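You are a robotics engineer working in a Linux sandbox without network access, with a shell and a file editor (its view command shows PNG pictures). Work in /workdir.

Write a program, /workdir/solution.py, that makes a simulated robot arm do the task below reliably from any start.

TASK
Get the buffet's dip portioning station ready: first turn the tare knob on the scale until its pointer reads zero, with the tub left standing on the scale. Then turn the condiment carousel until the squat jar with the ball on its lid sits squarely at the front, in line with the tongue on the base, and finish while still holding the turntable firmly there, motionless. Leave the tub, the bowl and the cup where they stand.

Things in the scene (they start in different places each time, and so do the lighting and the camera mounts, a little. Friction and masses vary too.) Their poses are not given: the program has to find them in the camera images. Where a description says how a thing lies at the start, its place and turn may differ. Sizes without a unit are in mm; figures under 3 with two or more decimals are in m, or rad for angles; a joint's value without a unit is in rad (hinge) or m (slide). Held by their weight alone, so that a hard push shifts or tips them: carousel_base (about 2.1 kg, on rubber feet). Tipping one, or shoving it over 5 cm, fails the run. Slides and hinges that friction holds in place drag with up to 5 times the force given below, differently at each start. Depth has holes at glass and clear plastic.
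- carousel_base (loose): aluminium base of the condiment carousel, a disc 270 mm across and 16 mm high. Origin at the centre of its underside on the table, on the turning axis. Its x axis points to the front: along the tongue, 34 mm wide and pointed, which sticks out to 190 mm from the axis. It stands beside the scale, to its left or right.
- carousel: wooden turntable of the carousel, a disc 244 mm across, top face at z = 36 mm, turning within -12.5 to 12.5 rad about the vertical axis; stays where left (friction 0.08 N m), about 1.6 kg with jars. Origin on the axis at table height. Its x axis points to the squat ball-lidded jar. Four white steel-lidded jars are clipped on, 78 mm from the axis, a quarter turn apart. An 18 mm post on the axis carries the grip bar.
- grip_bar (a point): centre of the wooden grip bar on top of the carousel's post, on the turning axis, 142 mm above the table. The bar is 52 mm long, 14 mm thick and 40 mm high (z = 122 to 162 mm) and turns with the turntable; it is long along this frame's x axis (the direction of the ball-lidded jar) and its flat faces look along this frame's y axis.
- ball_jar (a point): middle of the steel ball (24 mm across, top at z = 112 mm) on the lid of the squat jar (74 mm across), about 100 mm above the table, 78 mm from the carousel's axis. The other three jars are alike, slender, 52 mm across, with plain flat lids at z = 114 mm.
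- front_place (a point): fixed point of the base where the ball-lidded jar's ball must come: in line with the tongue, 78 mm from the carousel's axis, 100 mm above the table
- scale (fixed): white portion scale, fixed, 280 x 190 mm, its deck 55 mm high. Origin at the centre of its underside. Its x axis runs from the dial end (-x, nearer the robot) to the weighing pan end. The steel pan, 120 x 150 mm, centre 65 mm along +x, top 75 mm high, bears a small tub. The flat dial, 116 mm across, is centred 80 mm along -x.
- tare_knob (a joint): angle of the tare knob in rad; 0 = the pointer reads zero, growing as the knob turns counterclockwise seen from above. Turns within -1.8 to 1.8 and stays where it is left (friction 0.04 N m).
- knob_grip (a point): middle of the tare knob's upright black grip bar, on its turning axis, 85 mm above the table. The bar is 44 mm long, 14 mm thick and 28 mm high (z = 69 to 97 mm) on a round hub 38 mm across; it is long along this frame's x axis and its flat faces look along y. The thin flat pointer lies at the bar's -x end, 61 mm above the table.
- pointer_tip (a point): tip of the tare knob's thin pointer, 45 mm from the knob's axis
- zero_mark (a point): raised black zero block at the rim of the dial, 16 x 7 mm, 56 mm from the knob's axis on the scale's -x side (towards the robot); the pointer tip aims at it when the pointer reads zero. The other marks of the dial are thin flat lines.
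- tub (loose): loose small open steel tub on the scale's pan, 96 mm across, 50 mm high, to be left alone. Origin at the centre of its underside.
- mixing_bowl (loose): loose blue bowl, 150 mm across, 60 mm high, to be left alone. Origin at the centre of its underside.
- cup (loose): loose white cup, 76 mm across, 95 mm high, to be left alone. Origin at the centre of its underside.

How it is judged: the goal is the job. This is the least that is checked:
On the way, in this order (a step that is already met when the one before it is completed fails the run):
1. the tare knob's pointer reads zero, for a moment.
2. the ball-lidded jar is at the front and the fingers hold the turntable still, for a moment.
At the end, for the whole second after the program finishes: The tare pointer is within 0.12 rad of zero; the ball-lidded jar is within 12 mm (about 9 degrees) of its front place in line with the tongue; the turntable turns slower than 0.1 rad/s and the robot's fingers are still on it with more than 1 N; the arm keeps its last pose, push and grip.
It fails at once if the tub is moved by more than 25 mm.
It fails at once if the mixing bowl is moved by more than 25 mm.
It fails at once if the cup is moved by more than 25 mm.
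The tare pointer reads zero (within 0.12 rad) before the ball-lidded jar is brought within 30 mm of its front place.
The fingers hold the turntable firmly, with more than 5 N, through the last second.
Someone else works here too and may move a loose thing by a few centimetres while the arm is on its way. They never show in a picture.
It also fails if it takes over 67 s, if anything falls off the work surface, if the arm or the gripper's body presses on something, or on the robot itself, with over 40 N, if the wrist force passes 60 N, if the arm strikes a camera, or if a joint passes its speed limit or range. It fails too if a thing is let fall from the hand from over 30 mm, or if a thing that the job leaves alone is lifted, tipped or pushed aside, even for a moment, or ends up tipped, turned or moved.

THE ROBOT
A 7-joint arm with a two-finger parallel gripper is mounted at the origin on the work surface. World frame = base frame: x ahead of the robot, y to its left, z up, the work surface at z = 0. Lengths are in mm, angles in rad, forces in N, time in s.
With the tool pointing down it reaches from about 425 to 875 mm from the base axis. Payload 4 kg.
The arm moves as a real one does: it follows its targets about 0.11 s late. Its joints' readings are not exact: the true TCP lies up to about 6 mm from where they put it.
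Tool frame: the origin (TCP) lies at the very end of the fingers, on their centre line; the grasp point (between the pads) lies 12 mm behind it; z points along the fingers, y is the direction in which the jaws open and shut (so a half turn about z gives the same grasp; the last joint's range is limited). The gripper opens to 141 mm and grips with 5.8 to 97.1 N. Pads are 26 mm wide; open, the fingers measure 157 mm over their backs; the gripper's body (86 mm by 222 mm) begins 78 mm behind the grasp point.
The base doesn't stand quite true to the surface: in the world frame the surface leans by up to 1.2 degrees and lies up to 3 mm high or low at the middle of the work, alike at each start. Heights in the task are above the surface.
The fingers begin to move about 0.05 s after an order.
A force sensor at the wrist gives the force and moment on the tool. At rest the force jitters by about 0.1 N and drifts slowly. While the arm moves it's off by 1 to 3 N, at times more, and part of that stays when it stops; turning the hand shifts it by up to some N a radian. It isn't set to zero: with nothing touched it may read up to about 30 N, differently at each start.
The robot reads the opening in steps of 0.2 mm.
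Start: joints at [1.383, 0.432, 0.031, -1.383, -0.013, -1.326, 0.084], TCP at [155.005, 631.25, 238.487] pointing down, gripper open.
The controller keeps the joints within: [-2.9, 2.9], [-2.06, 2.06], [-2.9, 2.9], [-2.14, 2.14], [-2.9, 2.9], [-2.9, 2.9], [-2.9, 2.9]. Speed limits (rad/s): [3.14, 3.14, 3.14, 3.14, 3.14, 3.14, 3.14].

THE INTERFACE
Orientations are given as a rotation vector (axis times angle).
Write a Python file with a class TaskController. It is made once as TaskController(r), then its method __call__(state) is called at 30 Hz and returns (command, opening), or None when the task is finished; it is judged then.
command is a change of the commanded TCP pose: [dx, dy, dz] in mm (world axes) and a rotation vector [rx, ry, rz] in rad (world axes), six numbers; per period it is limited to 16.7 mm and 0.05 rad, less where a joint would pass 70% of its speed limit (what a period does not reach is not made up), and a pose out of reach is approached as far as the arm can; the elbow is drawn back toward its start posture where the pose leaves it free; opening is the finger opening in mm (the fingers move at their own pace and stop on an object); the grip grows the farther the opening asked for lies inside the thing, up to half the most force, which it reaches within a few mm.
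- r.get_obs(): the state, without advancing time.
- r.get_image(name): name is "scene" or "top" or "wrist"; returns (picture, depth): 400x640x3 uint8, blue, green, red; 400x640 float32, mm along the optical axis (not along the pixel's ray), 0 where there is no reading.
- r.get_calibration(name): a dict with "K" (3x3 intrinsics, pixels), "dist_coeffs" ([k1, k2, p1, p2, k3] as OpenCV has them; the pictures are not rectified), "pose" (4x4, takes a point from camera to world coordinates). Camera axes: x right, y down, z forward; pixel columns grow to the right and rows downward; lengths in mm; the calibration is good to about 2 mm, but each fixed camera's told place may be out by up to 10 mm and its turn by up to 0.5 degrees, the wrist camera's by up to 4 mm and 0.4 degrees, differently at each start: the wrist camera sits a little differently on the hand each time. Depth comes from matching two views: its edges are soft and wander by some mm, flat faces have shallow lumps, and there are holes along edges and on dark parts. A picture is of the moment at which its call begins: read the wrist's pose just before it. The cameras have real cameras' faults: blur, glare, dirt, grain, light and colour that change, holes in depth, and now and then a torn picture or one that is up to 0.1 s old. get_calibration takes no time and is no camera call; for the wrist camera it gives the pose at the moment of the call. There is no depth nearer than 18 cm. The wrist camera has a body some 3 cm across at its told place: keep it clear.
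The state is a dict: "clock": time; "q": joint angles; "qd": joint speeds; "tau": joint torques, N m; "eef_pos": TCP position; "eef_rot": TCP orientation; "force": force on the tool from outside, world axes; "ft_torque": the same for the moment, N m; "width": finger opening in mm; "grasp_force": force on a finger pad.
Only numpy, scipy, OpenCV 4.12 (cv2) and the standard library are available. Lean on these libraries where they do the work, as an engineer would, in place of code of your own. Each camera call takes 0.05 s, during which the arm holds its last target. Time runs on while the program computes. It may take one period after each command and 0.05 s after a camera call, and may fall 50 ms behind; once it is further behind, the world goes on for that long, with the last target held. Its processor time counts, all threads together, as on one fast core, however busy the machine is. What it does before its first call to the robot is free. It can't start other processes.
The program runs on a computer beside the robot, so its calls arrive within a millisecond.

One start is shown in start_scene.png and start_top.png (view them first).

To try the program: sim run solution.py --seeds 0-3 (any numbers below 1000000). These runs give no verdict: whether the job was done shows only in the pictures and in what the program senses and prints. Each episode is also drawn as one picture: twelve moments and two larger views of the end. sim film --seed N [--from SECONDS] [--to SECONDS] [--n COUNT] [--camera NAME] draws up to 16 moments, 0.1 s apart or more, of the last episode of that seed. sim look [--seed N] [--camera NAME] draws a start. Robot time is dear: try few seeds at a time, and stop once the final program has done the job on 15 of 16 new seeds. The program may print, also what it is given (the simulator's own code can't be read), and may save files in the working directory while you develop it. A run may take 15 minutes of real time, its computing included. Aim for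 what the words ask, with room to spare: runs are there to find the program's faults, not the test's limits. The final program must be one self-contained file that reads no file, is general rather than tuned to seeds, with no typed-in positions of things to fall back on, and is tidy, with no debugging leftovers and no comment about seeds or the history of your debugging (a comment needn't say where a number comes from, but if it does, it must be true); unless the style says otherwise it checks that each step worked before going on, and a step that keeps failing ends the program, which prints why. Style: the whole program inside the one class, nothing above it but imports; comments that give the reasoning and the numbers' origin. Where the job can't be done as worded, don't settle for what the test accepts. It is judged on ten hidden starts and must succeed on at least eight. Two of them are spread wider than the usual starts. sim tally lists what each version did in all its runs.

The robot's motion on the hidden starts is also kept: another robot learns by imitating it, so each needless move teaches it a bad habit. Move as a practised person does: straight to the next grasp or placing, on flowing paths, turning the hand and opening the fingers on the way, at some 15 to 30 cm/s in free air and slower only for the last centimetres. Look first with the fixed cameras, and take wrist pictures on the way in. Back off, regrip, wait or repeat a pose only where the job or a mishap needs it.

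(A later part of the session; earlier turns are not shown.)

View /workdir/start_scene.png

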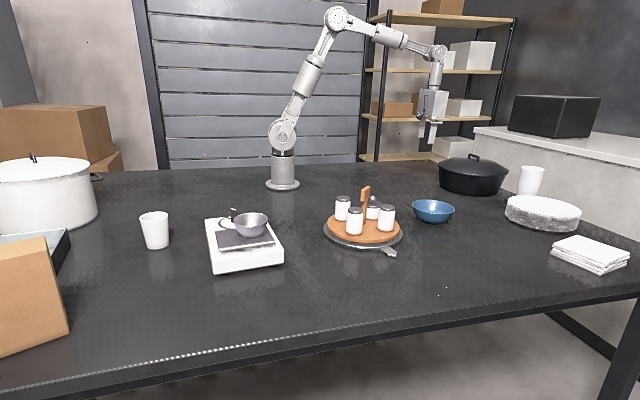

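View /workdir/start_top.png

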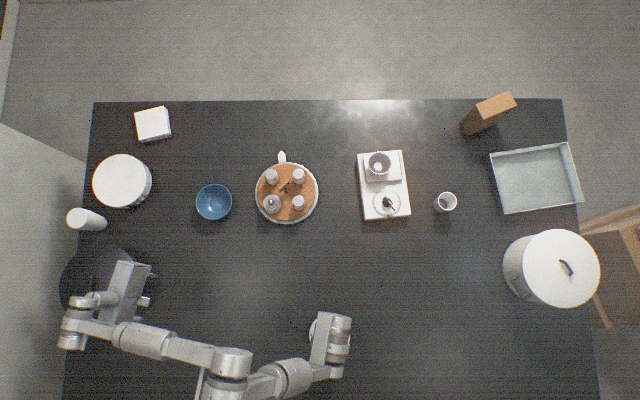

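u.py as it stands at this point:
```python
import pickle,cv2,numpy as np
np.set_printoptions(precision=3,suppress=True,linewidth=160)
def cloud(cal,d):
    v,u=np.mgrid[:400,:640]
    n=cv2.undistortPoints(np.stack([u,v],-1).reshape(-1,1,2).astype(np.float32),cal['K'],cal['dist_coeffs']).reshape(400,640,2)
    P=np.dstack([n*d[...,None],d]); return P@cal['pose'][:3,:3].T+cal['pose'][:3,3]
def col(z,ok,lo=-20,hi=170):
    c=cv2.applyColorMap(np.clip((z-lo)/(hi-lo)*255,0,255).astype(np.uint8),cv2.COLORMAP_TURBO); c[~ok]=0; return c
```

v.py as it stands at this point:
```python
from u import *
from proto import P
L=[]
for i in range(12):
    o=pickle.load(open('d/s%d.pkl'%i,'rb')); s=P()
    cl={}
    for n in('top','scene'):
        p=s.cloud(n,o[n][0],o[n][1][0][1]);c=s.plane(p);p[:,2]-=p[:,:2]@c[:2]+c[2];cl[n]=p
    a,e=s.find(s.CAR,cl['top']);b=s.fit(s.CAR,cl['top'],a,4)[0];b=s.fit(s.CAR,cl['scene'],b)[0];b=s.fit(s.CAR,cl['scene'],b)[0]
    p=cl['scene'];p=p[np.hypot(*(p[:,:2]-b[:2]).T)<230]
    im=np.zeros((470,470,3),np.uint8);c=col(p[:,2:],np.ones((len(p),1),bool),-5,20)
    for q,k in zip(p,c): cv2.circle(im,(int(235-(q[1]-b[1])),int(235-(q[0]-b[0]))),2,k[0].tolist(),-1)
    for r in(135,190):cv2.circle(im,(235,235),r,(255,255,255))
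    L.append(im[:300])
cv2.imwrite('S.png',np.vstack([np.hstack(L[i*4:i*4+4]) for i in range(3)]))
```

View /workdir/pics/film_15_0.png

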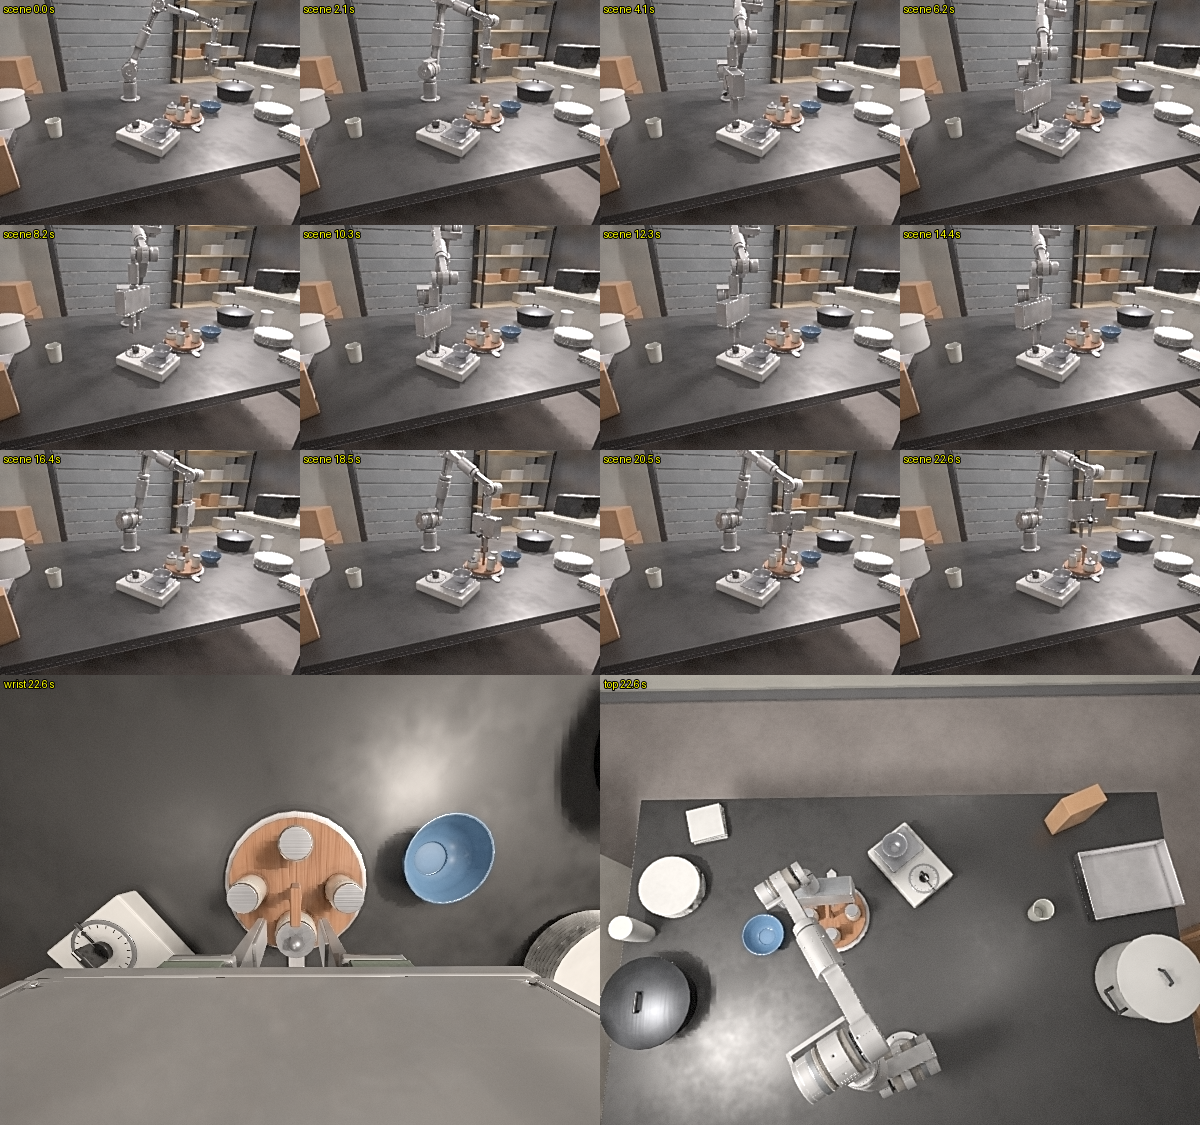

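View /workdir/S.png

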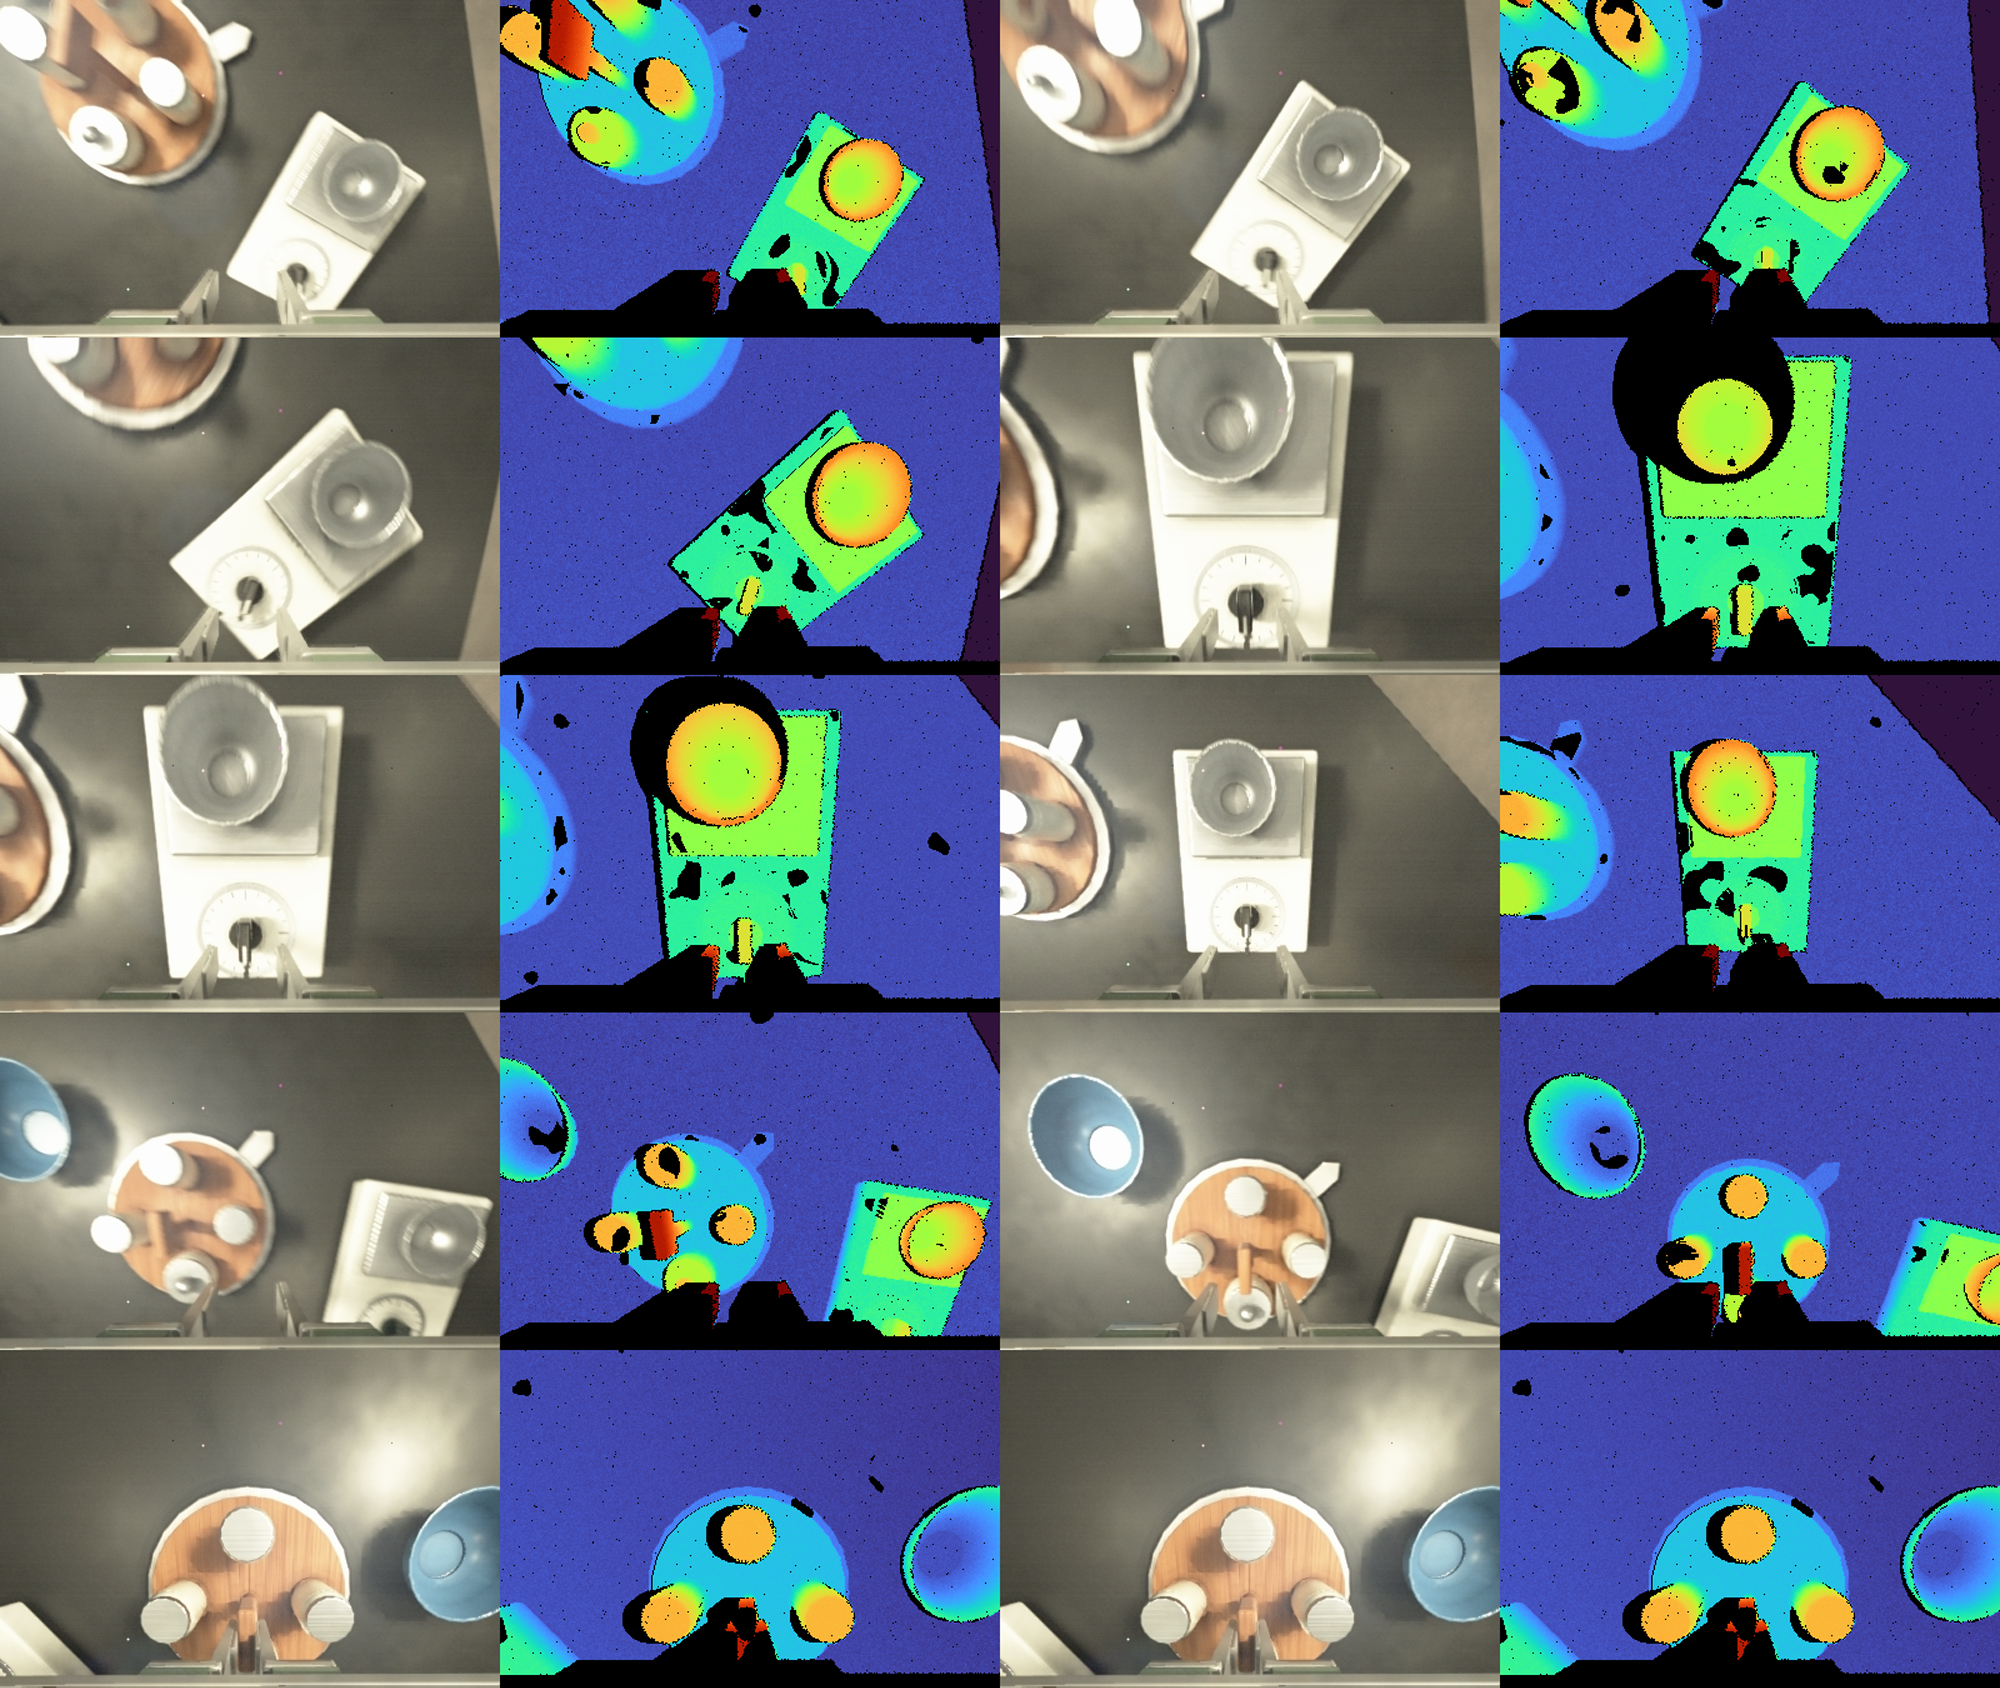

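```bash
cd /workdir; cat > off.py <<'E'
from u import *
import importlib,solution
class Fake:
    def set(s,shot): s.n,s.st,s.cal,s.img=shot
    def get_obs(s): return s.st
    def get_calibration(s,n): return s.cal
    def get_image(s,n): return s.img
def load(h):
    o=pickle.load(open(h if '/' in h else 'd/r_%s.pkl'%h,'rb'));c=solution.TaskController(Fake());c.to_table=o['to_table'];c.mount_error=o['mount'];return o,c
def view(o,c,i,near=None):
    c.r.set(o['shots'][i]);c.state=o['shots'][i][1];n=o['shots'][i][0]
    return c.look(n,near if n=='wrist' else None)
E
cat > v.py <<'E'
from off import *
o,c=load('41e518')
L=[]
for i in (4,-1):
    n,st,cal,(im,d)=o['shots'][i];cal=dict(cal);cal['pose']=o['to_table']@cal['pose']
    L.append(np.hstack([im[140:280,300:480],col(cloud(cal,d)[...,2],d>0,-10,50)[140:280,300:480]]))
cv2.imwrite('S.png',cv2.resize(np.vstack(L),None,fx=4,fy=4,interpolation=0))
for h in('41e518','612842'):
  o,c=load(h)
  for i,sc,no,p,g in o['views']:
    if not sc or o['shots'][i][0]!='wrist':continue
    v=view(o,c,i,p);P=v['points'];ax=c.place(p,-80,0)
    Q=P[(np.hypot(*(P[:,:2]-ax).T)<35)&(abs(P[:,2]-95)<9)]
    if len(Q)>10:
        e,V=np.linalg.eigh(np.cov(Q[:,:2].T));a=np.arctan(V[1,1]/V[0,1])
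        print(i,len(Q),np.median(Q[:,2]).round(1),ax,Q[:,:2].mean(0),np.sqrt(12*e),'%.3f'%a,'scale %.3f'%p[2],c.hand()[:4])
    else: print(i,len(Q))
E
python3 v.py
```

View /workdir/S.png

```text
5 82 95.8 [634.478 -82.395] [634.385 -76.394] [14.406 38.924] 1.333 scale 0.706 [584.078  -4.628 223.044   1.212]
6 66 95.8 [634.698 -83.109] [636.239 -71.476] [13.994 26.004] 1.269 scale 0.703 [617.043 -53.071 199.216   1.291]
7 130 96.4 [635.198 -83.205] [633.907 -80.353] [13.17  44.072] 1.262 scale 0.701 [633.028 -77.737 168.287   1.57 ]
8 212 96.5 [631.909 -79.097] [635.492 -80.112] [14.33  44.424] 0.687 scale 0.698 [634.766 -84.575 103.396   0.701]
9 169 96.6 [632.747 -80.353] [635.223 -80.422] [12.468 44.352] 0.736 scale 0.695 [635.834 -84.901 124.638   0.701]
10 151 96.4 [633.209 -81.735] [634.453 -80.675] [12.774 43.701] 0.725 scale 0.689 [636.024 -84.958 139.912   0.701]
11 86 96.6 [633.353 -82.831] [635.02  -79.334] [13.522 41.619] 0.702 scale 0.711 [636.141 -85.959 211.951   0.702]
12 98 96.4 [631.589 -80.354] [634.39  -80.111] [14.159 43.257] 0.691 scale 0.698 [635.994 -85.509 214.012   0.7  ]
13 112 96.5 [632.027 -80.995] [633.847 -80.893] [13.215 44.564] 0.709 scale 0.704 [633.622 -83.051 187.982   0.747]
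14 204 96.7 [632.347 -79.529] [635.568 -80.282] [12.858 44.444] 0.700 scale 0.697 [631.16  -81.988 103.911   0.705]
15 176 96.6 [632.534 -80.681] [635.357 -80.484] [13.105 44.146] 0.695 scale 0.677 [632.247 -82.335 125.07    0.705]
16 150 96.7 [632.16  -79.462] [635.502 -80.194] [13.427 43.911] 0.738 scale 0.695 [632.231 -82.281 140.266   0.705]
17 88 96.8 [634.536 -83.346] [635.809 -79.284] [13.507 41.337] 0.702 scale 0.701 [632.027 -83.24  211.317   0.706]
18 98 96.5 [631.436 -80.128] [634.564 -80.519] [13.425 43.101] 0.690 scale 0.693 [631.645 -83.251 213.808   0.703]
19 119 96.2 [631.708 -80.576] [634.306 -80.739] [14.105 43.445] 0.730 scale 0.693 [635.909 -83.9   192.99    0.733]
20 205 96.6 [636.111 -83.655] [636.098 -80.15 ] [14.134 43.601] 0.680 scale 0.709 [630.135 -80.3   104.255   0.694]
5 103 96.3 [501.603 156.441] [500.108 159.898] [14.137 41.781] 0.549 scale -0.124 [433.236 257.029 233.449   0.682]
6 103 96.9 [500.405 156.272] [501.935 159.926] [13.369 39.397] 0.571 scale -0.124 [478.116 196.924 199.784   0.595]
7 134 97.0 [499.361 155.926] [502.004 158.838] [12.356 42.948] 0.580 scale -0.118 [499.965 158.242 159.298   0.561]
8 179 96.7 [500.664 156.175] [504.563 157.598] [15.291 42.646] -0.099 scale -0.113 [495.963 154.39  107.523  -0.12 ]
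```

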